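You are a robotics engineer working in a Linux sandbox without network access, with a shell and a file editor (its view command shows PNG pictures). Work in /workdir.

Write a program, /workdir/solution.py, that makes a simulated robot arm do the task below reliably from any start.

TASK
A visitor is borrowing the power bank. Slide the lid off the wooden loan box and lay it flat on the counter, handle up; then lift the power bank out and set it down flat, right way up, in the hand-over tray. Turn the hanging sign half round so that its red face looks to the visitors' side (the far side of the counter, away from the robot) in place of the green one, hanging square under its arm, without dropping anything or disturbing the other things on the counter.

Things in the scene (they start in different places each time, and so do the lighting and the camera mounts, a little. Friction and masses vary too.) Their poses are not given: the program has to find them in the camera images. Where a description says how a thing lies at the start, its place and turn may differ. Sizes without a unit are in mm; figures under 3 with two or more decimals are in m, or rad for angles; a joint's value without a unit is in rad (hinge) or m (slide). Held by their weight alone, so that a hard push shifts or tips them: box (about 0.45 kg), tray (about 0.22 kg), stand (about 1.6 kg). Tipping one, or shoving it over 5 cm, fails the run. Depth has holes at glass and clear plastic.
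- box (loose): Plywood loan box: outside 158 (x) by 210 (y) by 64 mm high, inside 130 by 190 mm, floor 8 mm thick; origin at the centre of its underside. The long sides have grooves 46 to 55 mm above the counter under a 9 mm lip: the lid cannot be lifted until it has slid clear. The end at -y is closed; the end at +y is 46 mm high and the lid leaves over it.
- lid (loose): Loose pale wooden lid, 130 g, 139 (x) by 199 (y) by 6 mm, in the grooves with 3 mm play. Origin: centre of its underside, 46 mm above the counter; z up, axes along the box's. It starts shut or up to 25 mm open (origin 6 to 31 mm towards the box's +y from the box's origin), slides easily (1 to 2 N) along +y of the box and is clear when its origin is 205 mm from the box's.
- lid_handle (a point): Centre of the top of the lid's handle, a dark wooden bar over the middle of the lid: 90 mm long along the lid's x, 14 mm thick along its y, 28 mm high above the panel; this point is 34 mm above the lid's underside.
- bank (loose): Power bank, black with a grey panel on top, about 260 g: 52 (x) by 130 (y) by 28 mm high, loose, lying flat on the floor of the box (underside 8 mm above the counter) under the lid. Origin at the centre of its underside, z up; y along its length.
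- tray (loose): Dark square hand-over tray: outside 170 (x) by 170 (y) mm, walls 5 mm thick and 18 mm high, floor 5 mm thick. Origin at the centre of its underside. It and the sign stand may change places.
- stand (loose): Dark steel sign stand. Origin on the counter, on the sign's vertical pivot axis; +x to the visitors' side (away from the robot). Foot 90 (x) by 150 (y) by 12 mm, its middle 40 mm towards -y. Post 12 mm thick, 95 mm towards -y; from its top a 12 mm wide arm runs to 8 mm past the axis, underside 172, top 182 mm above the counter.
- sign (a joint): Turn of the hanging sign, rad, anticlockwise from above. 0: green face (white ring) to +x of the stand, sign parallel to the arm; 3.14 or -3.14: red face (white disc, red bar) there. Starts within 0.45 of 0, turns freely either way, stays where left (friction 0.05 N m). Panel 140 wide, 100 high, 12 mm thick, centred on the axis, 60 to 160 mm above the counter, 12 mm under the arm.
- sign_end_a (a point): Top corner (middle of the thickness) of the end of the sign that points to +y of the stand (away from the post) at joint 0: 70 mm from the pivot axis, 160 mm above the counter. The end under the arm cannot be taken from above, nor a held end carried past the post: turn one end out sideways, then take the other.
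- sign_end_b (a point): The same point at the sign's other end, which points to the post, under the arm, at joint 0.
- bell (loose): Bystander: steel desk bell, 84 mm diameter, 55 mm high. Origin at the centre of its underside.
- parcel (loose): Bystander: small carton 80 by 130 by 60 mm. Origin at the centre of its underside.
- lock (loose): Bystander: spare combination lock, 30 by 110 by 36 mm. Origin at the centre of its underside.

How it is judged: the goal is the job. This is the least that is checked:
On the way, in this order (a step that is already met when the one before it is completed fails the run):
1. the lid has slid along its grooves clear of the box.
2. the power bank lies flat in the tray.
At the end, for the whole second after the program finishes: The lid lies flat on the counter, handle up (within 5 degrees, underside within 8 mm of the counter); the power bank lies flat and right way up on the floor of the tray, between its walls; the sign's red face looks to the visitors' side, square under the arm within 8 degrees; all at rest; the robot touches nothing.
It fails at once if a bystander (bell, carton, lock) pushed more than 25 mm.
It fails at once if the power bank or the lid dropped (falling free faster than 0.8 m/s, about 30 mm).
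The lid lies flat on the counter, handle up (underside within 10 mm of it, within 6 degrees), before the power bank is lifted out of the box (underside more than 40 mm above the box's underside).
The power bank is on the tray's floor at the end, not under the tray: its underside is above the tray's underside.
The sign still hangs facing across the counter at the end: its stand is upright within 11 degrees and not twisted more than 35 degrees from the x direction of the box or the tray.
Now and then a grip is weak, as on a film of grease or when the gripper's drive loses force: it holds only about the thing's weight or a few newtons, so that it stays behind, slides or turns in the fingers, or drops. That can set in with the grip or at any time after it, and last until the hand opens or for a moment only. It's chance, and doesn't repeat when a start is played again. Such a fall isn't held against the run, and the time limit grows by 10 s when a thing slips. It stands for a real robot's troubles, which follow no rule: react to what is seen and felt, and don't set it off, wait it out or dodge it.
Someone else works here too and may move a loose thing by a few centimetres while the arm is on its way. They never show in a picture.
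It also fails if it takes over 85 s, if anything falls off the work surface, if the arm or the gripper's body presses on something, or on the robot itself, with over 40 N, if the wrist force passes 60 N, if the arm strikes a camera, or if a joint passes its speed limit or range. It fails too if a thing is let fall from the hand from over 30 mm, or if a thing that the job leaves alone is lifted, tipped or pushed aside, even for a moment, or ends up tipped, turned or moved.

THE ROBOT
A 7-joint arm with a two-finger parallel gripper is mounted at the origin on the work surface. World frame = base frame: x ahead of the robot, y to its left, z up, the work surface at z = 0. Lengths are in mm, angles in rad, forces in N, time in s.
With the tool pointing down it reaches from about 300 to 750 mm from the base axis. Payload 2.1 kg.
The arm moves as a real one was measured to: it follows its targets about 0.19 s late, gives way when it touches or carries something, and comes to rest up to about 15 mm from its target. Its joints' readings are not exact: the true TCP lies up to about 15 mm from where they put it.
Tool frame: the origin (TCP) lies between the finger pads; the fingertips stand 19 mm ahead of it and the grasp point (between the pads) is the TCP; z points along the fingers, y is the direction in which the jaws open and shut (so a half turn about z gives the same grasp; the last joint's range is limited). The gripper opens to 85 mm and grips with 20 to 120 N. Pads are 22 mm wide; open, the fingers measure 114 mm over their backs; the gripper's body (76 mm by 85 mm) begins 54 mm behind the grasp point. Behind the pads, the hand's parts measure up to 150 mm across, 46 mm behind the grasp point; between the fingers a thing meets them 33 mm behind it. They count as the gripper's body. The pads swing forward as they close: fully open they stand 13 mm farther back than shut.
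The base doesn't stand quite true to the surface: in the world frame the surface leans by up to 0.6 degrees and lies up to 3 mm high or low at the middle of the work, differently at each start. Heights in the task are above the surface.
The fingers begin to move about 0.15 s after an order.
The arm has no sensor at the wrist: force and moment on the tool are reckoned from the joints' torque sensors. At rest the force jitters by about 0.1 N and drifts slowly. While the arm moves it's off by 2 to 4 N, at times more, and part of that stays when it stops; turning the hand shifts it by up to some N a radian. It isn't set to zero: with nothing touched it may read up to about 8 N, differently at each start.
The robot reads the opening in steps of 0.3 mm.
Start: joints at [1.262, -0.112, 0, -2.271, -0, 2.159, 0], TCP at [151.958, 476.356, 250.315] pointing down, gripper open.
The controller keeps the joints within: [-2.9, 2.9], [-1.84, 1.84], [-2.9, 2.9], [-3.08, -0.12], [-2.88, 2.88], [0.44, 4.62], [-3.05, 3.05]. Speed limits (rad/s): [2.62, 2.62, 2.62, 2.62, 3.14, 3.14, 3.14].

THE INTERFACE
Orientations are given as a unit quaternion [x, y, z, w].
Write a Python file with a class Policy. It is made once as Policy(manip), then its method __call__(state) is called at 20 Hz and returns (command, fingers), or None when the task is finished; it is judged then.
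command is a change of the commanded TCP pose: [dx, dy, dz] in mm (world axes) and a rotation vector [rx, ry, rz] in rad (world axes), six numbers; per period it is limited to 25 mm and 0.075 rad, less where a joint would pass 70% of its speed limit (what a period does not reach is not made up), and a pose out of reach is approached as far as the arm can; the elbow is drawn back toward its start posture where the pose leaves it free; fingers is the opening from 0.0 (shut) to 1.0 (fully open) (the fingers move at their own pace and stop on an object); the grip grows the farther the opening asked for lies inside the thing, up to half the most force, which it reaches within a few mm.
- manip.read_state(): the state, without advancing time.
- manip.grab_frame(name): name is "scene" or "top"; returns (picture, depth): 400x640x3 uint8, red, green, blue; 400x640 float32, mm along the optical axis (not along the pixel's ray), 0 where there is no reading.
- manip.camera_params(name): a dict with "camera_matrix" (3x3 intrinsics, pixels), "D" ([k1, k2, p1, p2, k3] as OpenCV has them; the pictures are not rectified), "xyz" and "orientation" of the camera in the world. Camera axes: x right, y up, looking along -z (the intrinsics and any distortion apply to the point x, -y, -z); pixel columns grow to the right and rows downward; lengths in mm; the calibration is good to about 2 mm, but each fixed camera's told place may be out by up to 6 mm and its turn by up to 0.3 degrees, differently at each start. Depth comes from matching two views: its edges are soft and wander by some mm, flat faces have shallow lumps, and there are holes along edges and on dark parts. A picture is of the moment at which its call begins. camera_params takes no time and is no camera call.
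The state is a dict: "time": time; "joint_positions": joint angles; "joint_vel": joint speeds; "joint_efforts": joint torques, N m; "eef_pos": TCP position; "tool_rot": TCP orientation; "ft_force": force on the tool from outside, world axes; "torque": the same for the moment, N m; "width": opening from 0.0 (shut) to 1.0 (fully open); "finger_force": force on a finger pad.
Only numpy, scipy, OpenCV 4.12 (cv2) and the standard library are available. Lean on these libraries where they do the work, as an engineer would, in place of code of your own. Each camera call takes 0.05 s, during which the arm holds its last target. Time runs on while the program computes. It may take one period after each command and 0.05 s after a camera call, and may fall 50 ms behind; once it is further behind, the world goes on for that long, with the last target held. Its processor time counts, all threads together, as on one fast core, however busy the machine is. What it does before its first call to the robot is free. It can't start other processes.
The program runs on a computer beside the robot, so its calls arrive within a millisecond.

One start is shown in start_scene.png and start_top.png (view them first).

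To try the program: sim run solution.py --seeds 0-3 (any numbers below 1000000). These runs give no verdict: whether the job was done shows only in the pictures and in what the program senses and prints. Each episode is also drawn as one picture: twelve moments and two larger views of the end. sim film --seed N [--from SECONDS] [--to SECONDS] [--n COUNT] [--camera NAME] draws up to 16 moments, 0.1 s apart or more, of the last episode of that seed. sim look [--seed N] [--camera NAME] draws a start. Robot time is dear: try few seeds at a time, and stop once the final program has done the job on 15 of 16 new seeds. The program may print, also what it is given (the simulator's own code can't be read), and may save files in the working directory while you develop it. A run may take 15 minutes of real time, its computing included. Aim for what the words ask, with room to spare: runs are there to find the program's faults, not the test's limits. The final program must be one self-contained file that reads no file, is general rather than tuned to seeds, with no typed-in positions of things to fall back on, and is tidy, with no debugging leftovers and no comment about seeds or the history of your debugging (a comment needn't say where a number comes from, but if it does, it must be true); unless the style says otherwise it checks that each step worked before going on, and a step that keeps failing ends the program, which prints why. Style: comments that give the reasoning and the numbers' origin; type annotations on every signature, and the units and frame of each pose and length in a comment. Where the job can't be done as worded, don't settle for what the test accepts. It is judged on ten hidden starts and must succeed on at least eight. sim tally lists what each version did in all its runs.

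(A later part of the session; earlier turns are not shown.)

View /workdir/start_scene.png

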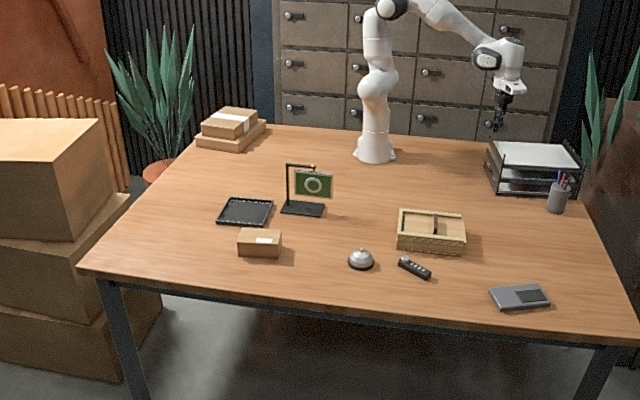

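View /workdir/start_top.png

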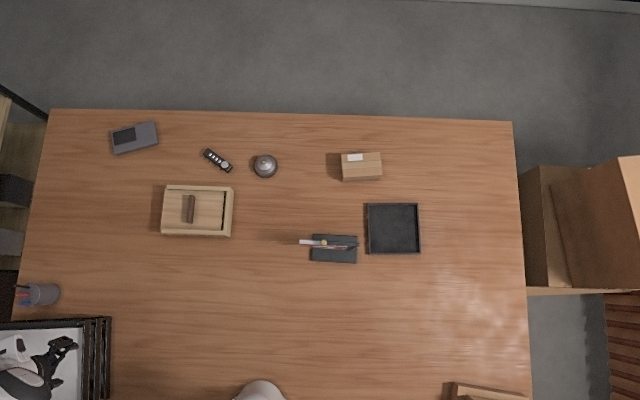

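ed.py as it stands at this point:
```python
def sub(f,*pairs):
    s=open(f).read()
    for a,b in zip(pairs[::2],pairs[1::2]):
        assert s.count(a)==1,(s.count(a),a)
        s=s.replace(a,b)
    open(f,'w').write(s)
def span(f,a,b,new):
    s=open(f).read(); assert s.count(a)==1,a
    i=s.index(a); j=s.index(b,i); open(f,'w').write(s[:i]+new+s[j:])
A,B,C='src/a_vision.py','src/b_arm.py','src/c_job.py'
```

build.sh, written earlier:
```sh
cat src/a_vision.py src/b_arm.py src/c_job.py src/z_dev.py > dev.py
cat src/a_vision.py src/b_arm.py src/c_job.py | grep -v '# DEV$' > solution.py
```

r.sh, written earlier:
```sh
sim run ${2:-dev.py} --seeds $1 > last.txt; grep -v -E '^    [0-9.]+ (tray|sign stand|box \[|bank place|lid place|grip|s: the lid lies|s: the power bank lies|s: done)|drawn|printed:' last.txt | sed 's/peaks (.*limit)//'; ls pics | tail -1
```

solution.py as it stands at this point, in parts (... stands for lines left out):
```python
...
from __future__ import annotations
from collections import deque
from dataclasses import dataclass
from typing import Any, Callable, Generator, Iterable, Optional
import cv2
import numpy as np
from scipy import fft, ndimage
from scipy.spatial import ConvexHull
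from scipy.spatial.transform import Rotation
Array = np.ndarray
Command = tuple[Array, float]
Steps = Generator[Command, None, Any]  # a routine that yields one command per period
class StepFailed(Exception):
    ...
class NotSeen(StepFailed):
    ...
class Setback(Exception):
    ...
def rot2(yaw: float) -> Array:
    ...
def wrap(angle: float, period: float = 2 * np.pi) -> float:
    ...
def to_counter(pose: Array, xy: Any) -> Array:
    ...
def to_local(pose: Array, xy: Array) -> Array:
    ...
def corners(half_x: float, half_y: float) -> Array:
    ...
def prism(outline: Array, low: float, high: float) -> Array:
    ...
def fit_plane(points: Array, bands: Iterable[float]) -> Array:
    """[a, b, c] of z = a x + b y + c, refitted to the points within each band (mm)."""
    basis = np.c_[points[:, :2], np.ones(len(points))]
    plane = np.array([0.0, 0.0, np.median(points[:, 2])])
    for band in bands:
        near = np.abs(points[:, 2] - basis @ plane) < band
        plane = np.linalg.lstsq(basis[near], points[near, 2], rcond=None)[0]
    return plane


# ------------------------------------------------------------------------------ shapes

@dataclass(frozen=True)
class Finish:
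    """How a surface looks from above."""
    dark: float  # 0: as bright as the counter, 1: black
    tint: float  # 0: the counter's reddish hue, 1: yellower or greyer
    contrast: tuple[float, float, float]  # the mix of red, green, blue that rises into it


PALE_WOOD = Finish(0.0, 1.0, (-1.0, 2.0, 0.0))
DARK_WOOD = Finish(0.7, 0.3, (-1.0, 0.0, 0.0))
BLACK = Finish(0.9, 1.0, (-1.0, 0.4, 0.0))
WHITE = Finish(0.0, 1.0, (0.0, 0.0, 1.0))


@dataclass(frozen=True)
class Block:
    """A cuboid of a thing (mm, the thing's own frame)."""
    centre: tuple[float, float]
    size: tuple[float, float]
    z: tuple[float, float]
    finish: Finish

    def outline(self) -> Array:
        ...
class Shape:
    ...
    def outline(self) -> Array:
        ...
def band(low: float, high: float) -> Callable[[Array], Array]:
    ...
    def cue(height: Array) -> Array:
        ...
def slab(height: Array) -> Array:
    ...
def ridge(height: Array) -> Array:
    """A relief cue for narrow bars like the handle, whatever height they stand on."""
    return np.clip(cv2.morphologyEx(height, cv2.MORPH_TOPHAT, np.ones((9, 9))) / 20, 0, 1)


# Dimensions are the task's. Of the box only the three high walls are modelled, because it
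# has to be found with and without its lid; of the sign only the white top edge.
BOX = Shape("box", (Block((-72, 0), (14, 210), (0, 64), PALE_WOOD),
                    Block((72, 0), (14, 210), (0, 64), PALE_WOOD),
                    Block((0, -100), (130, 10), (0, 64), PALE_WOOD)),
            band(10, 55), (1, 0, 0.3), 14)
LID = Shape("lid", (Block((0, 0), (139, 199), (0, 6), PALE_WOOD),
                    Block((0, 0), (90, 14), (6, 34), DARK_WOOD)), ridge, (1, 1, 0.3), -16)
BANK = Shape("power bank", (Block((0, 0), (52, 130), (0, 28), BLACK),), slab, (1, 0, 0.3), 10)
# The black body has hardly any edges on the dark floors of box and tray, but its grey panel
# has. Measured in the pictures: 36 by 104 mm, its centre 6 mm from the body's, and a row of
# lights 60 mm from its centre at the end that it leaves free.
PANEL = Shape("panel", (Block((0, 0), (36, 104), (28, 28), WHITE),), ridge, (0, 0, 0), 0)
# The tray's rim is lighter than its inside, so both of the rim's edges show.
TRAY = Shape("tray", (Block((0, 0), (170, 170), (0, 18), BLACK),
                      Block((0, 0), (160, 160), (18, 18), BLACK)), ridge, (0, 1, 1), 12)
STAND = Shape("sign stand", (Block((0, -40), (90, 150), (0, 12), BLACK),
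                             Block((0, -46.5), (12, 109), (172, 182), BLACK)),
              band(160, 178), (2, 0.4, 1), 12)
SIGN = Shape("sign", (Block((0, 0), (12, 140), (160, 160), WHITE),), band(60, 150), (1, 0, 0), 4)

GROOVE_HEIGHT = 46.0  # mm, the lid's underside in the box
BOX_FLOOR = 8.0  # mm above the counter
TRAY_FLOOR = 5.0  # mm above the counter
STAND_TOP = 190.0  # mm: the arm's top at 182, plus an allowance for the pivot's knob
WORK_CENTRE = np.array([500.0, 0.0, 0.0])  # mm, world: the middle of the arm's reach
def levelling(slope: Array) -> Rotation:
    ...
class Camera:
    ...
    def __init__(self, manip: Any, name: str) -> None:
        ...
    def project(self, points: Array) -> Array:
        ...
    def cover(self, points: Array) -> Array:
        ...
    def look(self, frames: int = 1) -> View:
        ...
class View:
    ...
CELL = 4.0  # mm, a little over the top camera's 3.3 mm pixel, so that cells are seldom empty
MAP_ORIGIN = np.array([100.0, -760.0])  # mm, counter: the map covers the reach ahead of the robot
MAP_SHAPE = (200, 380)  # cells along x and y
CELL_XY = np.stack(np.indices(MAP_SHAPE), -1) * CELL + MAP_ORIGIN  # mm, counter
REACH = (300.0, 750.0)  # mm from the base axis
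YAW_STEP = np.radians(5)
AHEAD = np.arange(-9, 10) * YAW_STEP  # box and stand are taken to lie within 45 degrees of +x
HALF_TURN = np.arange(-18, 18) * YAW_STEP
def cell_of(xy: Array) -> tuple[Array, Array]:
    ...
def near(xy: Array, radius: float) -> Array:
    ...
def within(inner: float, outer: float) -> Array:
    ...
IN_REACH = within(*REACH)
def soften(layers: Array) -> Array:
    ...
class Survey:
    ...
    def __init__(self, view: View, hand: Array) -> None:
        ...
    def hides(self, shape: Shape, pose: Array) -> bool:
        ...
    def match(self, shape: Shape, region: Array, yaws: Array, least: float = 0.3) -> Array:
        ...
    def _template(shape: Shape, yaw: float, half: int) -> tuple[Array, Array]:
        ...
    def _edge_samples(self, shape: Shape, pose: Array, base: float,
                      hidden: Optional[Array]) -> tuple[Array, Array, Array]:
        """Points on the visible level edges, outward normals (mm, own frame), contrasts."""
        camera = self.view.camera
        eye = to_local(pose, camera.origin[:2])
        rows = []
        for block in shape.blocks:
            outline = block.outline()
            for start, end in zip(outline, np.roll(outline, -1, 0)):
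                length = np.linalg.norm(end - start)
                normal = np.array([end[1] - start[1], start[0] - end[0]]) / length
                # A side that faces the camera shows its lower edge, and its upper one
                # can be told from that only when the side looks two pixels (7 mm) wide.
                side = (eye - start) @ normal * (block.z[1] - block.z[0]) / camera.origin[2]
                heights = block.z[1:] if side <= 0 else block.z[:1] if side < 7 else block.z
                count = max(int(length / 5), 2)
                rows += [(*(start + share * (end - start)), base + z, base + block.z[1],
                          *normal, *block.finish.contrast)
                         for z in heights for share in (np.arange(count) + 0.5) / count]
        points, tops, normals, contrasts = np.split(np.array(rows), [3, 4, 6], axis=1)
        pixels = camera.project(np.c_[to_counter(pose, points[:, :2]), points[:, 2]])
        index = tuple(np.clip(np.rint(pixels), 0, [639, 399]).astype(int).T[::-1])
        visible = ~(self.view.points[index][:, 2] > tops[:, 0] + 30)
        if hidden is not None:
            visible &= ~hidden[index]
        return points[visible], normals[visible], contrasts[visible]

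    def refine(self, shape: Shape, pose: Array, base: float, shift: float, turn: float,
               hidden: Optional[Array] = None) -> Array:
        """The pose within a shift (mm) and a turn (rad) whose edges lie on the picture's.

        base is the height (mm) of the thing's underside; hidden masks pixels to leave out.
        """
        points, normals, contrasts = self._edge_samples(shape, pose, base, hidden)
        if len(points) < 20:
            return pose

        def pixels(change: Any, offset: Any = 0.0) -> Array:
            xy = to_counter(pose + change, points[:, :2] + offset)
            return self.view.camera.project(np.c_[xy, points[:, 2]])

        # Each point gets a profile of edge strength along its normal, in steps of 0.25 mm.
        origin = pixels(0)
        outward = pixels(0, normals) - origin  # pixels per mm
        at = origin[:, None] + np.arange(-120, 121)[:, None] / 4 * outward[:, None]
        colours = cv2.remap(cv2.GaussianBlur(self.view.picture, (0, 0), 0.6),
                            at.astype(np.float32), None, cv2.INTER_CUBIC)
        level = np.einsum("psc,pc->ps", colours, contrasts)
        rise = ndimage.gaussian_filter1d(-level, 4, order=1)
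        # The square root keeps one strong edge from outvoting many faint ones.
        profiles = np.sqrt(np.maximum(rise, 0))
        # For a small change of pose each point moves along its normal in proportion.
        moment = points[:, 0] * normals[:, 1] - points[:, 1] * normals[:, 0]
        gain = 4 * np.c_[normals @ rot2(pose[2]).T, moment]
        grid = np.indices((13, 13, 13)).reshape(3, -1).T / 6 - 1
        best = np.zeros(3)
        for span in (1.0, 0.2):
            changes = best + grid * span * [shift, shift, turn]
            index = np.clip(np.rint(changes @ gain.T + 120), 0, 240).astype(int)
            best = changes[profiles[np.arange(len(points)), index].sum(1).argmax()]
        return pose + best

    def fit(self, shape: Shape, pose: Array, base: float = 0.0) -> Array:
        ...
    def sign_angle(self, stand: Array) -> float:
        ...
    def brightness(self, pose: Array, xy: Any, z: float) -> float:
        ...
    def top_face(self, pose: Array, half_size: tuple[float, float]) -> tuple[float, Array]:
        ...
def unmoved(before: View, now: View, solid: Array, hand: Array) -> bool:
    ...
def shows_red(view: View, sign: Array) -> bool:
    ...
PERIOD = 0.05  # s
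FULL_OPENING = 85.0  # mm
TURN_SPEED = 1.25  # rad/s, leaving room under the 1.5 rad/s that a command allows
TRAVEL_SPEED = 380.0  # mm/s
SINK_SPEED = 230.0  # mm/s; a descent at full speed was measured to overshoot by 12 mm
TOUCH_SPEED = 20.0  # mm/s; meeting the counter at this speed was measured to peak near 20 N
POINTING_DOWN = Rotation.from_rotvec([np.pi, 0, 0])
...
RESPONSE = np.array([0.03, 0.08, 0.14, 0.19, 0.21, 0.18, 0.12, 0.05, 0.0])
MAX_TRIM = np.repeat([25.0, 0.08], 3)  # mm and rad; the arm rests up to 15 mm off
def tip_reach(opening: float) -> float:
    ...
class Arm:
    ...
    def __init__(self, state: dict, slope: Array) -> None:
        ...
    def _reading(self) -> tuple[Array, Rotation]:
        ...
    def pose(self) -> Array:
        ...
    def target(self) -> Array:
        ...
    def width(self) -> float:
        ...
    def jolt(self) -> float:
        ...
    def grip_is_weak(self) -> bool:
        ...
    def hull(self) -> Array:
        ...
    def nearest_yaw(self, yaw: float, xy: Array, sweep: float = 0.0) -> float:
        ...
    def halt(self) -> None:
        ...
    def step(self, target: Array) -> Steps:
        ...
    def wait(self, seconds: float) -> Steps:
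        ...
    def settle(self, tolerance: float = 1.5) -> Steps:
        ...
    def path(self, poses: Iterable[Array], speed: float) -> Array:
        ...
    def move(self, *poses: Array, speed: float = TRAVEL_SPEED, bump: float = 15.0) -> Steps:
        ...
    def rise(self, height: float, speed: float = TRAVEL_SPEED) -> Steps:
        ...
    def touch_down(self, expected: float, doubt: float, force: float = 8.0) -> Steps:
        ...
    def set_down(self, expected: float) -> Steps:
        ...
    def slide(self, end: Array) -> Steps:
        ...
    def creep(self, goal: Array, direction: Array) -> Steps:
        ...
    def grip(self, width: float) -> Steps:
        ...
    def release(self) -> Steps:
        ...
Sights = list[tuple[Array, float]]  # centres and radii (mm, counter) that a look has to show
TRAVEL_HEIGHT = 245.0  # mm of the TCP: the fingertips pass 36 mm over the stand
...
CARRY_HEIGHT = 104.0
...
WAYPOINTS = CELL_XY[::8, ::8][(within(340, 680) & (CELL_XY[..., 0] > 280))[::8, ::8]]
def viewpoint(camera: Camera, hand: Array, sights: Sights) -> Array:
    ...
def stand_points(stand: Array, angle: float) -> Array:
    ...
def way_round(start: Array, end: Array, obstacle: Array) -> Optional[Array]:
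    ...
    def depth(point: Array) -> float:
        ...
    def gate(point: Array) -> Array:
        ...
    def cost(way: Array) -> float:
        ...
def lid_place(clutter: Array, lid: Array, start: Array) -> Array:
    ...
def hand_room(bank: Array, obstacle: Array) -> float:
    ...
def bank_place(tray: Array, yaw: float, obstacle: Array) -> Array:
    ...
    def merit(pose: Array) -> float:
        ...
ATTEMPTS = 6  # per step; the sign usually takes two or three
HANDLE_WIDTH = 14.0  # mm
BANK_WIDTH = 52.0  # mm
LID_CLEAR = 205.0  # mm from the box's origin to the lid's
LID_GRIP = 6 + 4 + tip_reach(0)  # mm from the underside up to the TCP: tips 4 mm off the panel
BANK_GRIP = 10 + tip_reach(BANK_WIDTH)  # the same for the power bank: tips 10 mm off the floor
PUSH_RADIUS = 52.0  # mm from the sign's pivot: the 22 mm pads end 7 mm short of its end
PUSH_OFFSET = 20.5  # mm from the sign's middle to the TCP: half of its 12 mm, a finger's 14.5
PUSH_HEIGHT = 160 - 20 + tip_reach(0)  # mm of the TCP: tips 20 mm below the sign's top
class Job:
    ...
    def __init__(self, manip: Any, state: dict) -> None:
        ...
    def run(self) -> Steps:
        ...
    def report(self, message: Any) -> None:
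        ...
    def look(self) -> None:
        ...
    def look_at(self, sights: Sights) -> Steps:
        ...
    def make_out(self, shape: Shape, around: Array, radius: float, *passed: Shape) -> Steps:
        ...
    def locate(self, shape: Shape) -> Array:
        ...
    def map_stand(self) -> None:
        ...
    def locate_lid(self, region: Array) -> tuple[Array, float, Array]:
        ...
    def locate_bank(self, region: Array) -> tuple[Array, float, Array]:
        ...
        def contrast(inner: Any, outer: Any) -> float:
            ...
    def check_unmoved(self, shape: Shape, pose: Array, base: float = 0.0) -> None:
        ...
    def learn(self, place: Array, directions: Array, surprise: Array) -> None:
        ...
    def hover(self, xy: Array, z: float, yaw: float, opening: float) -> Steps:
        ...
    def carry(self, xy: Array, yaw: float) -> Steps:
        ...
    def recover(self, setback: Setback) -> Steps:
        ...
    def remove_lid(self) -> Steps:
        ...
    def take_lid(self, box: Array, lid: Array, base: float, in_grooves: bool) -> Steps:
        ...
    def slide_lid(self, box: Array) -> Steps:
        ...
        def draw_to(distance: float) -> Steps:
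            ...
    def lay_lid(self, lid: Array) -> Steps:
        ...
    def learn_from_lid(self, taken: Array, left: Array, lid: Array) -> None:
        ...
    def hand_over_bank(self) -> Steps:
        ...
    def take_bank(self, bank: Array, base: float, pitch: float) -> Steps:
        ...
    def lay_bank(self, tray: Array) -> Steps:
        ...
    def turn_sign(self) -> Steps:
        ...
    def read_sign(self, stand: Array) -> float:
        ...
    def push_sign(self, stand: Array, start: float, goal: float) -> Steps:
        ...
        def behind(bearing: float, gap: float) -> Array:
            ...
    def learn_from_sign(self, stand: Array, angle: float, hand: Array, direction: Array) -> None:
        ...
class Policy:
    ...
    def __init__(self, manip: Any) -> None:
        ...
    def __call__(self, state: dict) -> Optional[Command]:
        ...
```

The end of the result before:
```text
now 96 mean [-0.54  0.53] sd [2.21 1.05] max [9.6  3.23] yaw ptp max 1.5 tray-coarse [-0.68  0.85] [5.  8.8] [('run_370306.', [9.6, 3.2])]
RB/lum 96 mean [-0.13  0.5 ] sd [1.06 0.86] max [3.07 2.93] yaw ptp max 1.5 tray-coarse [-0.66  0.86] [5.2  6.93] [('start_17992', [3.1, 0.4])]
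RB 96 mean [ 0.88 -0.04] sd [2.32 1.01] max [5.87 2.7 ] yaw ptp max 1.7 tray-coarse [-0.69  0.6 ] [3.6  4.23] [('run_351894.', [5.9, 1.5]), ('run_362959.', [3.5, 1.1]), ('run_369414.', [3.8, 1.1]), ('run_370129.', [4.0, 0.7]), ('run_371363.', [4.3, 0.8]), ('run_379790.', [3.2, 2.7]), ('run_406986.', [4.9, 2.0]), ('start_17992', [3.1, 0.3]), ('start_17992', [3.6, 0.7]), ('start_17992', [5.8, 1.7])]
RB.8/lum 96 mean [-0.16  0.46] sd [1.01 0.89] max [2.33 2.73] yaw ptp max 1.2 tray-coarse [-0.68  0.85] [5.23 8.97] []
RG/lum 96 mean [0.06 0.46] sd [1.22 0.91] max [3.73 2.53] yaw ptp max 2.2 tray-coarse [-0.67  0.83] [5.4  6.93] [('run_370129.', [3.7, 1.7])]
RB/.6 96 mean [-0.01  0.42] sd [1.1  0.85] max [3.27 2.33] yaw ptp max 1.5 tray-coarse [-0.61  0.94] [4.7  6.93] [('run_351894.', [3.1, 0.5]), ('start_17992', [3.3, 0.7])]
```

```bash
cd /workdir; python3 - <<'E'
from ed import *
span(A,"    contrast: tuple[float","\n\n@dataclass(frozen=True)\nclass Block",'''    # Mixes of red, green and blue that rise where an edge is crossed into the surface: one
    # for a wide search, which must not be misled, and one for the last few mm.
    contrasts: tuple[tuple[float, float, float], tuple[float, float, float]]


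PALE_WOOD = Finish(0.0, 1.0, ((-1, 2, 0), (-1, 2, 0)))
DARK_WOOD = Finish(0.7, 0.3, ((-1, 0, 0), (-1, 0, 0)))
WHITE = Finish(0.0, 1.0, ((0, 0, 1), (0, 0, 1)))
# Glare can make dark things as bright as the counter, but they stay greyer than it.
BLACK = Finish(0.9, 1.0, ((-1, 0, 1), (-1, 0, 1)))
STEEL = Finish(0.9, 1.0, ((-1, 0, 0.8), (-1, 0.4, 0)))
''')
sub(A,"(0, 12), BLACK)","(0, 12), STEEL)","(172, 182), BLACK)","(172, 182), STEEL)",
"*normal, *block.finish.contrast)","*normal, *np.ravel(block.finish.contrasts))",
"        return points[visible], normals[visible], contrasts[visible]","        return points[visible], normals[visible], contrasts[visible].reshape(-1, 2, 3)",
'colours, contrasts)','colours, contrasts[:, 0 if shift > 4 else 1])')
E
sh build.sh; cat > st3.py <<'E'
exec(open('st2.py').read().split('def var')[0])
o=[]
for tag,R in SS:
    P=np.array([s.fit(STAND,p0) for s,p0,k,q in R]); Q=np.array([s.fit(TRAY,q) for s,p0,k,q in R])
    print(tag,abs(P[:,:2]-[r[2] for r in R]).max(0),'tray',' | '.join('%.0f %.0f %.1f'%(*q[:2],q[2]*57) for q in Q))
    s=R[-1][0]; cam=s.view.camera; k=4; im=cv2.resize(s.view.picture,None,fx=k,fy=k,interpolation=cv2.INTER_CUBIC).clip(0,255).astype('u1'); im=(255*(im/255)**.7).astype('u1'); draw(im,cam,TRAY,Q[-1],0,k)
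    u,v=(cam.project(np.array([[*Q[-1,:2],10.]]))[0]*k).astype(int); o.append(im[v-135:v+135,u-135:u+135])
cv2.imwrite('Z.png',np.vstack([np.hstack(o[i:i+7]) for i in(0,7,14)])[...,::-1])
E
python3 st3.py;  sh r.sh 102 | grep -v -E "unmoved|end cues|way|place"
```

View /workdir/Z.png

```text
run_351894. [2.33 0.57] tray 441 -411 4.9 | 442 -411 5.0 | 441 -411 5.0 | 442 -411 5.0 | 442 -410 5.0 | 442 -411 5.0
run_362959. [1.9  1.53] tray 538 -468 0.7 | 538 -468 0.7 | 538 -468 0.6 | 538 -468 0.7 | 538 -468 0.7 | 538 -468 0.7
run_369414. [1.33 0.6 ] tray 480 -446 1.1 | 480 -446 1.2 | 480 -446 1.1 | 480 -446 1.2 | 480 -446 1.2 | 480 -446 1.2
run_370129. [0.57 1.03] tray 550 -222 -3.9 | 550 -222 -3.9 | 567 -230 -3.9 | 566 -233 -4.0 | 564 -232 -3.4 | 564 -232 -3.1
run_370306. [1.8 1.5] tray 463 -475 2.6 | 463 -475 2.6 | 463 -475 2.6 | 439 -467 2.6 | 438 -467 2.7 | 438 -467 2.7 | 438 -467 2.7 | 439 -467 2.7 | 438 -467 2.7 | 439 -467 2.6
run_371107. [0.9 1.9] tray 640 -250 -4.6 | 640 -250 -4.6 | 639 -250 -4.6 | 638 -253 -4.0 | 640 -250 -4.6
run_371363. [1.93 0.53] tray 419 -515 -2.5 | 419 -515 -2.8 | 419 -514 -2.7 | 418 -515 -2.6 | 418 -515 -2.6
run_372282. [0.53 2.3 ] tray 599 -252 -4.3 | 599 -252 -4.5 | 602 -252 -4.5 | 599 -254 -4.5 | 601 -253 -3.1 | 602 -255 -4.5
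run_372845. [1.03 0.7 ] tray 479 -429 -2.4 | 478 -429 -2.5 | 466 -407 -3.0 | 467 -407 -2.7 | 466 -407 -2.9
run_378643. [1.23 1.13] tray 582 -203 -1.5 | 582 -202 -1.4 | 582 -202 -1.4 | 582 -202 -1.5 | 582 -203 -1.3 | 582 -203 -1.3 | 582 -203 -1.4
run_379790. [1.07 1.  ] tray 420 -240 2.6 | 420 -239 2.6 | 401 -250 2.8 | 401 -251 3.2 | 401 -251 3.2 | 401 -252 3.5
run_397245. [1.8  2.73] tray 458 -436 1.5 | 458 -436 1.3 | 458 -436 1.4 | 467 -423 1.6 | 467 -423 1.7 | 467 -423 1.5
run_406373. [1.67 1.37] tray 514 -450 4.1 | 514 -450 4.1 | 514 -450 4.2 | 515 -450 4.1 | 514 -450 4.2 | 514 -450 4.1 | 514 -450 4.1
run_406986. [1.53 0.73] tray 459 -71 -0.8 | 460 -71 -0.8 | 459 -71 -0.6 | 459 -71 -0.5 | 460 -71 -1.2 | 456 -71 -0.5 | 458 -71 -1.4
start_17992 [0.27 0.23] tray 419 -515 -2.6
start_17992 [0.73 0.87] tray 550 -222 -3.9
start_17992 [0.83 0.3 ] tray 479 -429 -2.4
start_17992 [0.8  0.97] tray 582 -203 -1.5
start_17992 [1.   0.03] tray 640 -250 -4.6
start_17992 [1.4 0.2] tray 480 -446 1.1
start_17992 [2.33 0.57] tray 442 -411 5.0
start_17992 [0.13 0.53] tray 459 -71 -0.8
seed 102: ran (57.95 s, 0.8 s of it while the program computed)
  : {'wrist_N': 8.59, 'joint_speed': 0.43}; upsets: ['tray was moved 26 mm at 24.5 s']
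    0.1 lid [521.57 182.33   0.01] base 46.0 tilt [0.25 0.36]
    5.0 touch lid 4.9
    9.4 box after slide [-7.1   3.13  0.  ]
    12.8 set down 2.4
    15.1 lid [522.43 468.33  -1.57] base -0.0 tilt [0.4  0.33]
    15.1 learn [-3.22  6.34] error [ 0.    0.   -4.89]
    15.1 bank [531.66 157.77  -0.01] base 8.3 tilt [2.03 0.7 ] face 3.1 lights [2.03 0.94]
    15.1 bank in box [ 7.16 -8.46] -0.02 play 7.9
    26.3 s: the tray has been moved; looking again
    32.5 set down 5.1
    34.8 bank [ 448.69 -462.81    0.05] base 4.8 tilt [1.23 0.1 ] face 3.0 lights [1.13 0.93]
    34.8 learn [9.56 0.44] error [-3.19  6.29 -9.79]
    34.8 sign -18.6
    43.8 sign -118.0
    43.8 learn [1.18 1.36] error [ 6.1   6.71 -9.79]
    51.2 sign -173.8
    51.2 learn [-6.08  0.7 ] error [ 6.27  8.85 -9.79]
    56.4 sign -178.6
    56.4 learn [-0.  0.] error [ 1.17 12.19 -9.79]
    56.4 s: the sign is red, 1.4 degrees off square
    tag 370306
1 run
part_0_8.png
```

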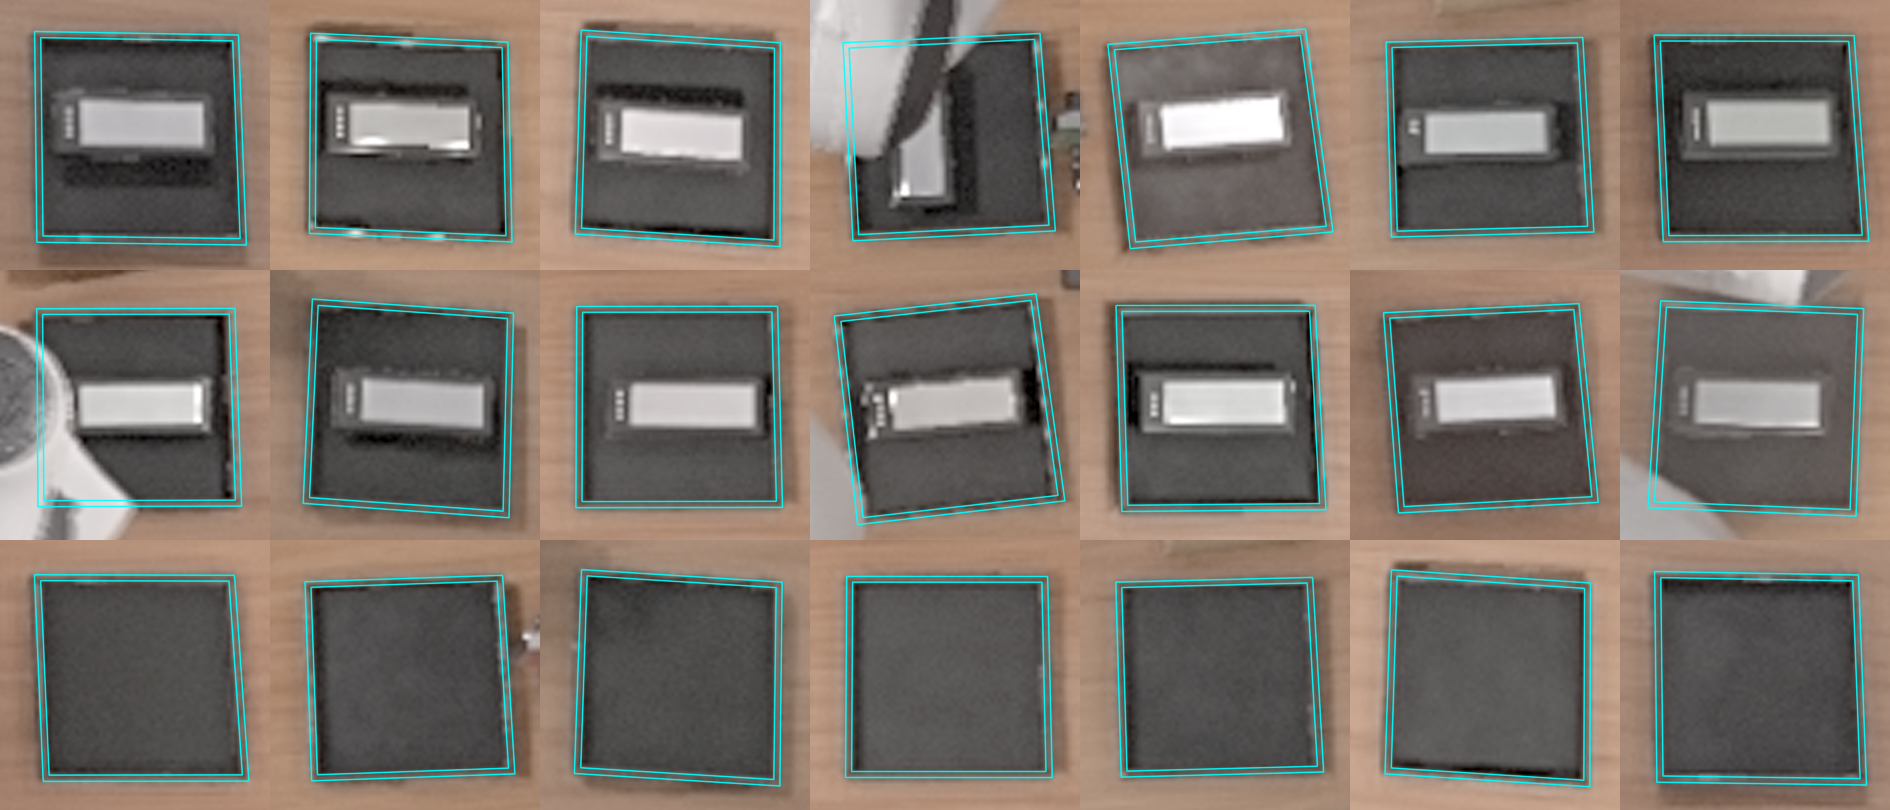

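```bash
cd /workdir && sh build.sh; awk 'length>100' solution.py; grep -n -i -E "dev|note\(|seed" solution.py; wc -l solution.py; cat solution.py | sed -n 1,480p
```

```bash
cd /workdir && sed -n 481,900p solution.py
```

```bash
cd /workdir && sed -n 901,1400p solution.py
```

```text
1316 solution.py
"""Loan counter: slide the lid off the box, hand over the power bank, turn the sign.

Frames and units
    Lengths are in mm, angles in rad, forces in N, times in s.
    world    the robot's base frame, in which the robot and the cameras report.
    counter  the world frame tilted and lifted so that the counter is z = 0. All planning
             is done in it, with x and y as the top camera sees them.
    pose     of a thing: [x, y, yaw] of its origin; of the hand: [x, y, z, yaw] of the TCP
             with the fingers pointing down and yaw the heading of the tool's x axis.
             Both are in the counter frame.

Method
    Things are found in the top camera: a template match on a map of height and colour,
    then a fit of their outlines to the picture's edges. The arm hides the thing that it
    hovers over, so the scene camera checks from there that nobody has moved it.
    Arm and cameras can disagree by over 15 mm. The difference is learned on the way: in
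    height by touch, sideways from where the hand is seen to have left a thing.
    The sign is pushed round with the shut fingers. That takes about 1 N (0.05 N m at
    50 mm), whereas a grip a few mm off could tip the stand, which takes under 5 N
    (16 N of weight, a 45 mm half foot, a push 160 mm up).
"""
from __future__ import annotations

from collections import deque
from dataclasses import dataclass
from typing import Any, Callable, Generator, Iterable, Optional

import cv2
import numpy as np
from scipy import fft, ndimage
from scipy.spatial.transform import Rotation

Array = np.ndarray
Command = tuple[Array, float]
Steps = Generator[Command, None, Any]  # a routine that yields one command per period


class StepFailed(Exception):
    """A step cannot be completed; the message says why."""


class NotSeen(StepFailed):
    """A thing cannot be made out; another look may still show it."""


class Setback(Exception):
    """Something went otherwise than planned; the step has to look again and retry."""


# ---------------------------------------------------------------------------- geometry

def rot2(yaw: float) -> Array:
    """Matrix of a turn about z; its columns are the turned x and y axes."""
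    c, s = np.cos(yaw), np.sin(yaw)
    return np.array([[c, -s], [s, c]])


def wrap(angle: float, period: float = 2 * np.pi) -> float:
    """The equivalent angle within half a period of zero."""
    return (angle + period / 2) % period - period / 2


def to_counter(pose: Array, xy: Any) -> Array:
    """Points (mm) of a thing's own frame, in the counter frame."""
    return np.asarray(xy, float) @ rot2(pose[2]).T + pose[:2]


def to_local(pose: Array, xy: Array) -> Array:
    """Points (mm) of the counter frame, in a thing's own frame."""
    return (xy - pose[:2]) @ rot2(pose[2])


def corners(half_x: float, half_y: float) -> Array:
    """Corners (mm) of a centred rectangle, anticlockwise."""
    return np.array([[1, -1], [1, 1], [-1, 1], [-1, -1]]) * [half_x, half_y]


def prism(outline: Array, low: float, high: float) -> Array:
    """Corners (mm) of an upright solid with the given outline, between two heights."""
    return np.vstack([np.c_[outline, np.full(len(outline), z)] for z in (low, high)])


def fit_plane(points: Array, bands: Iterable[float]) -> Array:
    """[a, b, c] of z = a x + b y + c, refitted to the points within each band (mm)."""
    basis = np.c_[points[:, :2], np.ones(len(points))]
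    plane = np.array([0.0, 0.0, np.median(points[:, 2])])
    for band in bands:
        near = np.abs(points[:, 2] - basis @ plane) < band
        plane = np.linalg.lstsq(basis[near], points[near, 2], rcond=None)[0]
    return plane


# ------------------------------------------------------------------------------ shapes

@dataclass(frozen=True)
class Finish:
    """How a surface looks from above."""
    dark: float  # 0: as bright as the counter, 1: black
    tint: float  # 0: the counter's reddish hue, 1: yellower or greyer
    # Mixes of red, green and blue that rise where an edge is crossed into the surface: one
    # for a wide search, which must not be misled, and one for the last few mm.
    contrasts: tuple[tuple[float, float, float], tuple[float, float, float]]


PALE_WOOD = Finish(0.0, 1.0, ((-1, 2, 0), (-1, 2, 0)))
DARK_WOOD = Finish(0.7, 0.3, ((-1, 0, 0), (-1, 0, 0)))
WHITE = Finish(0.0, 1.0, ((0, 0, 1), (0, 0, 1)))
# Glare can make dark things as bright as the counter, but they stay greyer than it.
BLACK = Finish(0.9, 1.0, ((-1, 0, 1), (-1, 0, 1)))
STEEL = Finish(0.9, 1.0, ((-1, 0, 0.8), (-1, 0.4, 0)))


@dataclass(frozen=True)
class Block:
    """A cuboid of a thing (mm, the thing's own frame)."""
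    centre: tuple[float, float]
    size: tuple[float, float]
    z: tuple[float, float]
    finish: Finish

    def outline(self) -> Array:
        """Corners (mm) in the thing's own frame, anticlockwise."""
        return corners(self.size[0] / 2, self.size[1] / 2) + self.centre


@dataclass(frozen=True)
class Shape:
    """A thing as the top camera sees it; blocks are listed from the lowest top upward."""
    name: str
    blocks: tuple[Block, ...]
    relief: Callable[[Array], Array]  # map of heights (mm) -> the 0..1 cue that marks it
    weights: tuple[float, float, float]  # of relief, darkness and tint in the match
    margin: float  # mm of bare surroundings that are matched too (negative: rim left out)

    def outline(self) -> Array:
        """Corners of all blocks (mm, own frame)."""
        return np.vstack([block.outline() for block in self.blocks])


def band(low: float, high: float) -> Callable[[Array], Array]:
    """A relief cue that rises from 0 to 1 between two heights (mm)."""
    def cue(height: Array) -> Array:
        return np.clip((height - low) / (high - low), 0, 1)
    return cue


def slab(height: Array) -> Array:
    """A relief cue for the power bank, lying or leaning: things over 32 mm wide count,
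    which leaves out the box's walls, and the tall sign counts against it."""
    disc = cv2.getStructuringElement(cv2.MORPH_ELLIPSE, (9, 9))
    wide = cv2.morphologyEx(height, cv2.MORPH_OPEN, disc)
    return band(10, 26)(wide) - 2 * band(115, 140)(height)


def ridge(height: Array) -> Array:
    """A relief cue for narrow bars like the handle, whatever height they stand on."""
    return np.clip(cv2.morphologyEx(height, cv2.MORPH_TOPHAT, np.ones((9, 9))) / 20, 0, 1)


# Dimensions are the task's. Of the box only the three high walls are modelled, because it
# has to be found with and without its lid; of the sign only the white top edge.
BOX = Shape("box", (Block((-72, 0), (14, 210), (0, 64), PALE_WOOD),
                    Block((72, 0), (14, 210), (0, 64), PALE_WOOD),
                    Block((0, -100), (130, 10), (0, 64), PALE_WOOD)),
            band(10, 55), (1, 0, 0.3), 14)
LID = Shape("lid", (Block((0, 0), (139, 199), (0, 6), PALE_WOOD),
                    Block((0, 0), (90, 14), (6, 34), DARK_WOOD)), ridge, (1, 1, 0.3), -16)
BANK = Shape("power bank", (Block((0, 0), (52, 130), (0, 28), BLACK),), slab, (1, 0, 0.3), 10)
# The black body has hardly any edges on the dark floors of box and tray, but its grey panel
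# has. Measured in the pictures: 36 by 104 mm, its centre 6 mm from the body's, and a row of
# lights 60 mm from its centre at the end that it leaves free.
PANEL = Shape("panel", (Block((0, 0), (36, 104), (28, 28), WHITE),), ridge, (0, 0, 0), 0)
# The tray's rim is lighter than its inside, so both of the rim's edges show.
TRAY = Shape("tray", (Block((0, 0), (170, 170), (0, 18), BLACK),
                      Block((0, 0), (160, 160), (18, 18), BLACK)), ridge, (0, 1, 1), 12)
STAND = Shape("sign stand", (Block((0, -40), (90, 150), (0, 12), STEEL),
                             Block((0, -46.5), (12, 109), (172, 182), STEEL)),
              band(160, 178), (2, 0.4, 1), 12)
SIGN = Shape("sign", (Block((0, 0), (12, 140), (160, 160), WHITE),), band(60, 150), (1, 0, 0), 4)

GROOVE_HEIGHT = 46.0  # mm, the lid's underside in the box
BOX_FLOOR = 8.0  # mm above the counter
TRAY_FLOOR = 5.0  # mm above the counter
STAND_TOP = 190.0  # mm: the arm's top at 182, plus an allowance for the pivot's knob


# ----------------------------------------------------------------------------- cameras

WORK_CENTRE = np.array([500.0, 0.0, 0.0])  # mm, world: the middle of the arm's reach


def levelling(slope: Array) -> Rotation:
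    """The small turn that makes a plane with slope [dz/dx, dz/dy] horizontal."""
    return Rotation.from_rotvec([-slope[1], slope[0], 0.0])


class Camera:
    """A fixed camera, with its pose levelled on the counter that it sees."""

    def __init__(self, manip: Any, name: str) -> None:
        self.manip, self.name = manip, name
        params = manip.camera_params(name)
        self.matrix, self.distortion = params["camera_matrix"], params["D"]
        pixels = np.mgrid[:400, :640][::-1].reshape(2, -1).T.astype(np.float32)
        flat = cv2.undistortPoints(pixels[:, None], self.matrix, self.distortion)[:, 0]
        # OpenCV's camera axes are the told ones with y and z reversed.
        axes = Rotation.from_quat(params["orientation"]).as_matrix() * [1, -1, -1]
        rays = np.c_[flat, np.ones(len(flat))] @ axes.T

        depth = manip.grab_frame(name)[1].reshape(-1, 1)
        points = (rays * depth + params["xyz"] - WORK_CENTRE)[::5]
        plane = fit_plane(points[(np.abs(points) < [300, 500, 30]).all(1)], (15, 8, 6))
        self.slope = plane[:2]  # of the counter, world
        # The counter shows up to 14 mm off z = 0, more than its own 3 mm and the mount's
        # 6 mm can explain, so the offset is taken out as an error of the depth's scale.
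        self.depth_scale = params["xyz"][2] / (params["xyz"][2] - plane[2])
        level = levelling(self.slope).as_matrix()
        self.origin = level @ (params["xyz"] - WORK_CENTRE) + WORK_CENTRE  # mm, counter
        self.axes = level @ axes  # columns: camera axes in the counter frame
        self.rays = (rays @ level.T).reshape(400, 640, 3).astype(np.float32)

    def project(self, points: Array) -> Array:
        """Pixels [column, row] of points (mm, counter frame)."""
        local = (points - self.origin) @ self.axes
        pixels, _ = cv2.projectPoints(local, np.zeros(3), np.zeros(3), self.matrix,
                                      self.distortion)
        return pixels[:, 0]

    def cover(self, points: Array) -> Array:
        """Mask of the pixels that the convex hull of points (mm, counter frame) covers."""
        mask = np.zeros((400, 640), np.uint8)
        cv2.fillConvexPoly(mask, cv2.convexHull(np.rint(self.project(points)).astype(np.int32)), 1)
        return mask > 0

    def look(self, frames: int = 1) -> View:
        """A view averaged over several frames; the depth's jitter is about 3 mm in one."""
        pictures, depths = zip(*(self.manip.grab_frame(self.name) for _ in range(frames)))
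        with np.errstate(invalid="ignore"):
            depth = np.sum(depths, 0) / np.count_nonzero(depths, 0).astype(np.float32)
        points = self.rays * (depth * np.float32(self.depth_scale))[..., None]
        return View(self, np.mean(pictures, 0, np.float32), points + self.origin.astype(np.float32))


@dataclass
class View:
    """A picture and each pixel's point (mm, counter frame; NaN where depth has a hole)."""
    camera: Camera
    picture: Array
    points: Array


# ---------------------------------------------------------------------- finding things

CELL = 4.0  # mm, a little over the top camera's 3.3 mm pixel, so that cells are seldom empty
MAP_ORIGIN = np.array([100.0, -760.0])  # mm, counter: the map covers the reach ahead of the robot
MAP_SHAPE = (200, 380)  # cells along x and y
CELL_XY = np.stack(np.indices(MAP_SHAPE), -1) * CELL + MAP_ORIGIN  # mm, counter
REACH = (300.0, 750.0)  # mm from the base axis
YAW_STEP = np.radians(5)
AHEAD = np.arange(-9, 10) * YAW_STEP  # box and stand are taken to lie within 45 degrees of +x
HALF_TURN = np.arange(-18, 18) * YAW_STEP


def cell_of(xy: Array) -> tuple[Array, Array]:
    """Map indices of points (mm, counter frame), held inside the map."""
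    index = np.clip(np.rint((xy - MAP_ORIGIN) / CELL), 0, np.subtract(MAP_SHAPE, 1)).astype(int)
    return index[..., 0], index[..., 1]


def near(xy: Array, radius: float) -> Array:
    """Mask of the map's cells within a radius (mm) of a point (mm, counter frame)."""
    return np.linalg.norm(CELL_XY - xy, axis=-1) < radius


def within(inner: float, outer: float) -> Array:
    """Mask of the map's cells between two distances (mm) from the robot's base."""
    return near(np.zeros(2), outer) & ~near(np.zeros(2), inner)


IN_REACH = within(*REACH)


def soften(layers: Array) -> Array:
    """Layers of a map, blurred by about the cell's size."""
    return ndimage.gaussian_filter(layers.astype(np.float32), (0, 0.8, 0.8))


class Survey:
    """One look of the top camera, as a picture and as a map of the counter from above."""

    def __init__(self, view: View, hand: Array) -> None:
        """hand: corners (mm, counter frame) of a solid round the gripper."""
        self.view = view
        points, colours = view.points.reshape(-1, 3), view.picture.reshape(-1, 3)
        # Anything well above the stand is the robot. What it hides is left unseen, and so
        # is a border of 3 pixels, where its depth is blurred into the counter's.
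        robot = (view.points[..., 2] > STAND_TOP + 25) | view.camera.cover(hand)
        robot = cv2.dilate(robot.astype(np.uint8), np.ones((7, 7))).ravel()
        keep = np.flatnonzero((points[:, 2] > -20) & (robot == 0))
        keep = keep[np.argsort(points[keep, 2])]  # the highest point of a cell is written last
        layers = np.full(MAP_SHAPE + (4,), np.nan, np.float32)
        layers[cell_of(points[keep, :2])] = np.c_[points[keep, 2], colours[keep]]
        gap, nearest = ndimage.distance_transform_edt(np.isnan(layers[..., 0]), return_indices=True)
        layers = layers[tuple(nearest)]
        self.seen = gap * CELL < 14  # holes in the depth are a few pixels wide
        self.height = np.ascontiguousarray(layers[..., 0])  # mm
        # Colours are taken relative to the bare counter's, which cancels the lighting.
        bare = IN_REACH & self.seen & (np.abs(self.height) < 4)
        self.counter_colour = np.median(layers[bare][:, 1:], axis=0)
        red, green, _ = np.moveaxis((layers[..., 1:] + 1) / self.counter_colour, -1, 0)
        # In the pictures, shadows keep about 0.7 of the red and the tray about 0.3; pale
        # wood and grey things have 0.1 or more of log(green / red) over the counter's.
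        self.dark = np.clip((0.75 - red) / 0.35, 0, 1)
        self.tint = np.clip((np.log(green / red) - 0.02) / 0.1, 0, 1)

    def hides(self, shape: Shape, pose: Array) -> bool:
        """Whether more than a third of the place of a thing at a pose is out of sight."""
        local = to_local(pose, CELL_XY)
        place = ((local > shape.outline().min(0)) & (local < shape.outline().max(0))).all(-1)
        return self.seen[place].mean() < 2 / 3

    def match(self, shape: Shape, region: Array, yaws: Array, least: float = 0.3) -> Array:
        """Best coarse pose of a thing with its origin in a region of the map.

        The fit (bare counter 0, perfect 1) has to reach least. In plain view the thin sign
        was measured at 0.5 to 0.7, the power bank at over 0.75, the rest at over 0.55.
        """
        half = int((np.linalg.norm(shape.outline(), axis=1).max() + shape.margin) / CELL) + 2
        weights = np.array(shape.weights, np.float32)[:, None, None]
        cues = np.stack([shape.relief(self.height), self.dark, self.tint]) * weights
        col, row, cols, rows = cv2.boundingRect(region.astype(np.uint8))
        cues = np.pad(cues, ((0, 0), (half, half), (half, half)))
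        cues = soften(cues[:, row:row + rows + 2 * half, col:col + cols + 2 * half])
        allowed = region[row:row + rows, col:col + cols]
        # The squared error under the mask is sum(T^2) - 2 sum(T I) + sum(I^2). It is taken
        # by FFT so that the map is transformed only once for all the yaws.
        size = [fft.next_fast_len(n, real=True) for n in cues.shape[1:]]
        spectrum = fft.rfft2(np.concatenate([2 * cues, -(cues ** 2).sum(0, keepdims=True)]), size)
        best_pose, best_fit = np.zeros(3), -np.inf
        for yaw in yaws:
            template, mask = self._template(shape, yaw, half)
            template *= weights * mask
            kernel = fft.rfft2(np.concatenate([template, mask[None]]), size)
            gain = fft.irfft2((spectrum * kernel.conj()).sum(0), size)[:rows, :cols]
            fit = np.where(allowed, gain / np.sum(template ** 2), -np.inf)
            i, j = np.unravel_index(np.argmax(fit), fit.shape)
            if fit[i, j] > best_fit:
                best_pose, best_fit = np.r_[CELL_XY[row + i, col + j], yaw], float(fit[i, j])
        if best_fit < least:
            raise NotSeen(f"cannot see the {shape.name}")
        return best_pose

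    @staticmethod
    def _template(shape: Shape, yaw: float, half: int) -> tuple[Array, Array]:
        """The three cues of a shape at a yaw, and the mask of the cells that count."""
        x, y = np.tensordot(rot2(-yaw), (np.indices((2 * half + 1,) * 2) - half) * CELL, 1)
        layers = np.zeros((3,) + x.shape, np.float32)
        for block in shape.blocks:
            outside = np.maximum(np.abs(x - block.centre[0]) - block.size[0] / 2,
                                 np.abs(y - block.centre[1]) - block.size[1] / 2)
            values = np.reshape([block.z[1], block.finish.dark, block.finish.tint], (3, 1, 1))
            layers += np.clip(0.5 - outside / CELL, 0, 1) * (values - layers)
        layers[0] = shape.relief(layers[0])
        low, high = shape.outline().min(0) - shape.margin, shape.outline().max(0) + shape.margin
        mask = (x > low[0]) & (x < high[0]) & (y > low[1]) & (y < high[1])
        if shape is BOX:  # the lid may or may not cover the inside and the open end
            mask &= (np.abs(x) > 66) | (y < -96)
        return soften(layers), mask.astype(np.float32)

    def _edge_samples(self, shape: Shape, pose: Array, base: float,
                      hidden: Optional[Array]) -> tuple[Array, Array, Array]:
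        """Points on the visible level edges, outward normals (mm, own frame), contrasts."""
        camera = self.view.camera
        eye = to_local(pose, camera.origin[:2])
        rows = []
        for block in shape.blocks:
            outline = block.outline()
            for start, end in zip(outline, np.roll(outline, -1, 0)):
                length = np.linalg.norm(end - start)
                normal = np.array([end[1] - start[1], start[0] - end[0]]) / length
                # A side that faces the camera shows its lower edge, and its upper one
                # can be told from that only when the side looks two pixels (7 mm) wide.
                side = (eye - start) @ normal * (block.z[1] - block.z[0]) / camera.origin[2]
                heights = block.z[1:] if side <= 0 else block.z[:1] if side < 7 else block.z
                count = max(int(length / 5), 2)
                rows += [(*(start + share * (end - start)), base + z, base + block.z[1],
                          *normal, *np.ravel(block.finish.contrasts))
                         for z in heights for share in (np.arange(count) + 0.5) / count]
        points, tops, normals, contrasts = np.split(np.array(rows), [3, 4, 6], axis=1)
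        pixels = camera.project(np.c_[to_counter(pose, points[:, :2]), points[:, 2]])
        index = tuple(np.clip(np.rint(pixels), 0, [639, 399]).astype(int).T[::-1])
        visible = ~(self.view.points[index][:, 2] > tops[:, 0] + 30)
        if hidden is not None:
            visible &= ~hidden[index]
        return points[visible], normals[visible], contrasts[visible].reshape(-1, 2, 3)

    def refine(self, shape: Shape, pose: Array, base: float, shift: float, turn: float,
               hidden: Optional[Array] = None) -> Array:
        """The pose within a shift (mm) and a turn (rad) whose edges lie on the picture's.

        base is the height (mm) of the thing's underside; hidden masks pixels to leave out.
        """
        points, normals, contrasts = self._edge_samples(shape, pose, base, hidden)
        if len(points) < 20:
            return pose

        def pixels(change: Any, offset: Any = 0.0) -> Array:
            xy = to_counter(pose + change, points[:, :2] + offset)
            return self.view.camera.project(np.c_[xy, points[:, 2]])

        # Each point gets a profile of edge strength along its normal, in steps of 0.25 mm.
        origin = pixels(0)
        outward = pixels(0, normals) - origin  # pixels per mm
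        at = origin[:, None] + np.arange(-120, 121)[:, None] / 4 * outward[:, None]
        colours = cv2.remap(cv2.GaussianBlur(self.view.picture, (0, 0), 0.6),
                            at.astype(np.float32), None, cv2.INTER_CUBIC)
        level = np.einsum("psc,pc->ps", colours, contrasts[:, 0 if shift > 4 else 1])
        rise = ndimage.gaussian_filter1d(-level, 4, order=1)
        # The square root keeps one strong edge from outvoting many faint ones.
        profiles = np.sqrt(np.maximum(rise, 0))
        # For a small change of pose each point moves along its normal in proportion.
        moment = points[:, 0] * normals[:, 1] - points[:, 1] * normals[:, 0]
        gain = 4 * np.c_[normals @ rot2(pose[2]).T, moment]
        grid = np.indices((13, 13, 13)).reshape(3, -1).T / 6 - 1
        best = np.zeros(3)
        for span in (1.0, 0.2):
            changes = best + grid * span * [shift, shift, turn]
            index = np.clip(np.rint(changes @ gain.T + 120), 0, 240).astype(int)
            best = changes[profiles[np.arange(len(points)), index].sum(1).argmax()]
        return pose + best

    def fit(self, shape: Shape, pose: Array, base: float = 0.0) -> Array:
        """Fine pose from a coarse one, for a thing whose underside is at base (mm)."""
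        # The soft depth leaves a match up to about 10 mm and 7 degrees out.
        return self.refine(shape, self.refine(shape, pose, base, 10, 0.12), base, 3, 0.03)

    def sign_angle(self, stand: Array) -> float:
        """Turn (rad) of the sign on its stand, up to a half turn: both ends look alike."""
        yaw = self.match(SIGN, near(stand[:2], CELL), HALF_TURN)[2]
        arm = self.view.camera.cover(prism(to_counter(stand, corners(8, 58) - [0, 46]), 172, 182))
        # Depth blurs the sign into the arm above it, so the edges get a wide search
        # about the pivot.
        pose = self.refine(SIGN, np.r_[stand[:2], yaw], 0, 2, 0.3, arm)
        pose = self.refine(SIGN, np.r_[stand[:2], pose[2]], 0, 1, 0.08, arm)
        return wrap(pose[2] - stand[2], np.pi)

    def brightness(self, pose: Array, xy: Any, z: float) -> float:
        """Mean grey level at points (mm, a thing's own frame) at a height (mm)."""
        points = np.c_[to_counter(pose, xy), np.full(len(xy), z)]
        pixels = self.view.camera.project(points).astype(np.float32)
        return float(cv2.remap(self.view.picture, pixels[None], None, cv2.INTER_LINEAR).mean())

    def top_face(self, pose: Array, half_size: tuple[float, float]) -> tuple[float, Array]:
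        """Height (mm) and tilts (rad, unsigned, along the pose's x and y) of the surface
        within a rectangle (half sizes, mm) about a pose."""
        points = self.view.points[self.view.camera.cover(
            prism(to_counter(pose, corners(*half_size)), 0, 70))]
        local = np.c_[to_local(pose, points[:, :2]), points[:, 2]]
        local = local[(np.abs(local[:, :2]) < half_size).all(1) & (local[:, 2] < 120)]
        if len(local) < 30:
            raise NotSeen("too little depth on a thing to tell how it lies")
        plane = fit_plane(local, (25, 12, 7, 5))
        return float(plane[2]), np.arctan(np.abs(plane[:2]))


def unmoved(before: View, now: View, solid: Array, hand: Array) -> bool:
    """Whether a thing's edges are where they were; solid, hand: corners (mm, counter)."""
    mask = now.camera.cover(solid) & ~now.camera.cover(hand)
    if mask.sum() < 100:  # too few pixels to judge by; the force guards remain
        return True
    # Gradients of the logarithm hardly change when the arm's shadow falls on a thing.
    old, new = (cv2.GaussianBlur(np.log(view.picture + 25), (0, 0), 0.8) for view in (before, now))
    likeness = []
    # A shift along an edge leaves that edge in place, so each direction is judged alone.
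    for order in ((1, 0), (0, 1)):
        a, b = (cv2.Sobel(picture, -1, *order)[mask].ravel() for picture in (old, new))
        likeness.append(a @ b / np.sqrt((a @ a) * (b @ b)))
    return min(likeness) > 0.6  # measured: over 0.75 when unmoved, under 0.35 when moved
```

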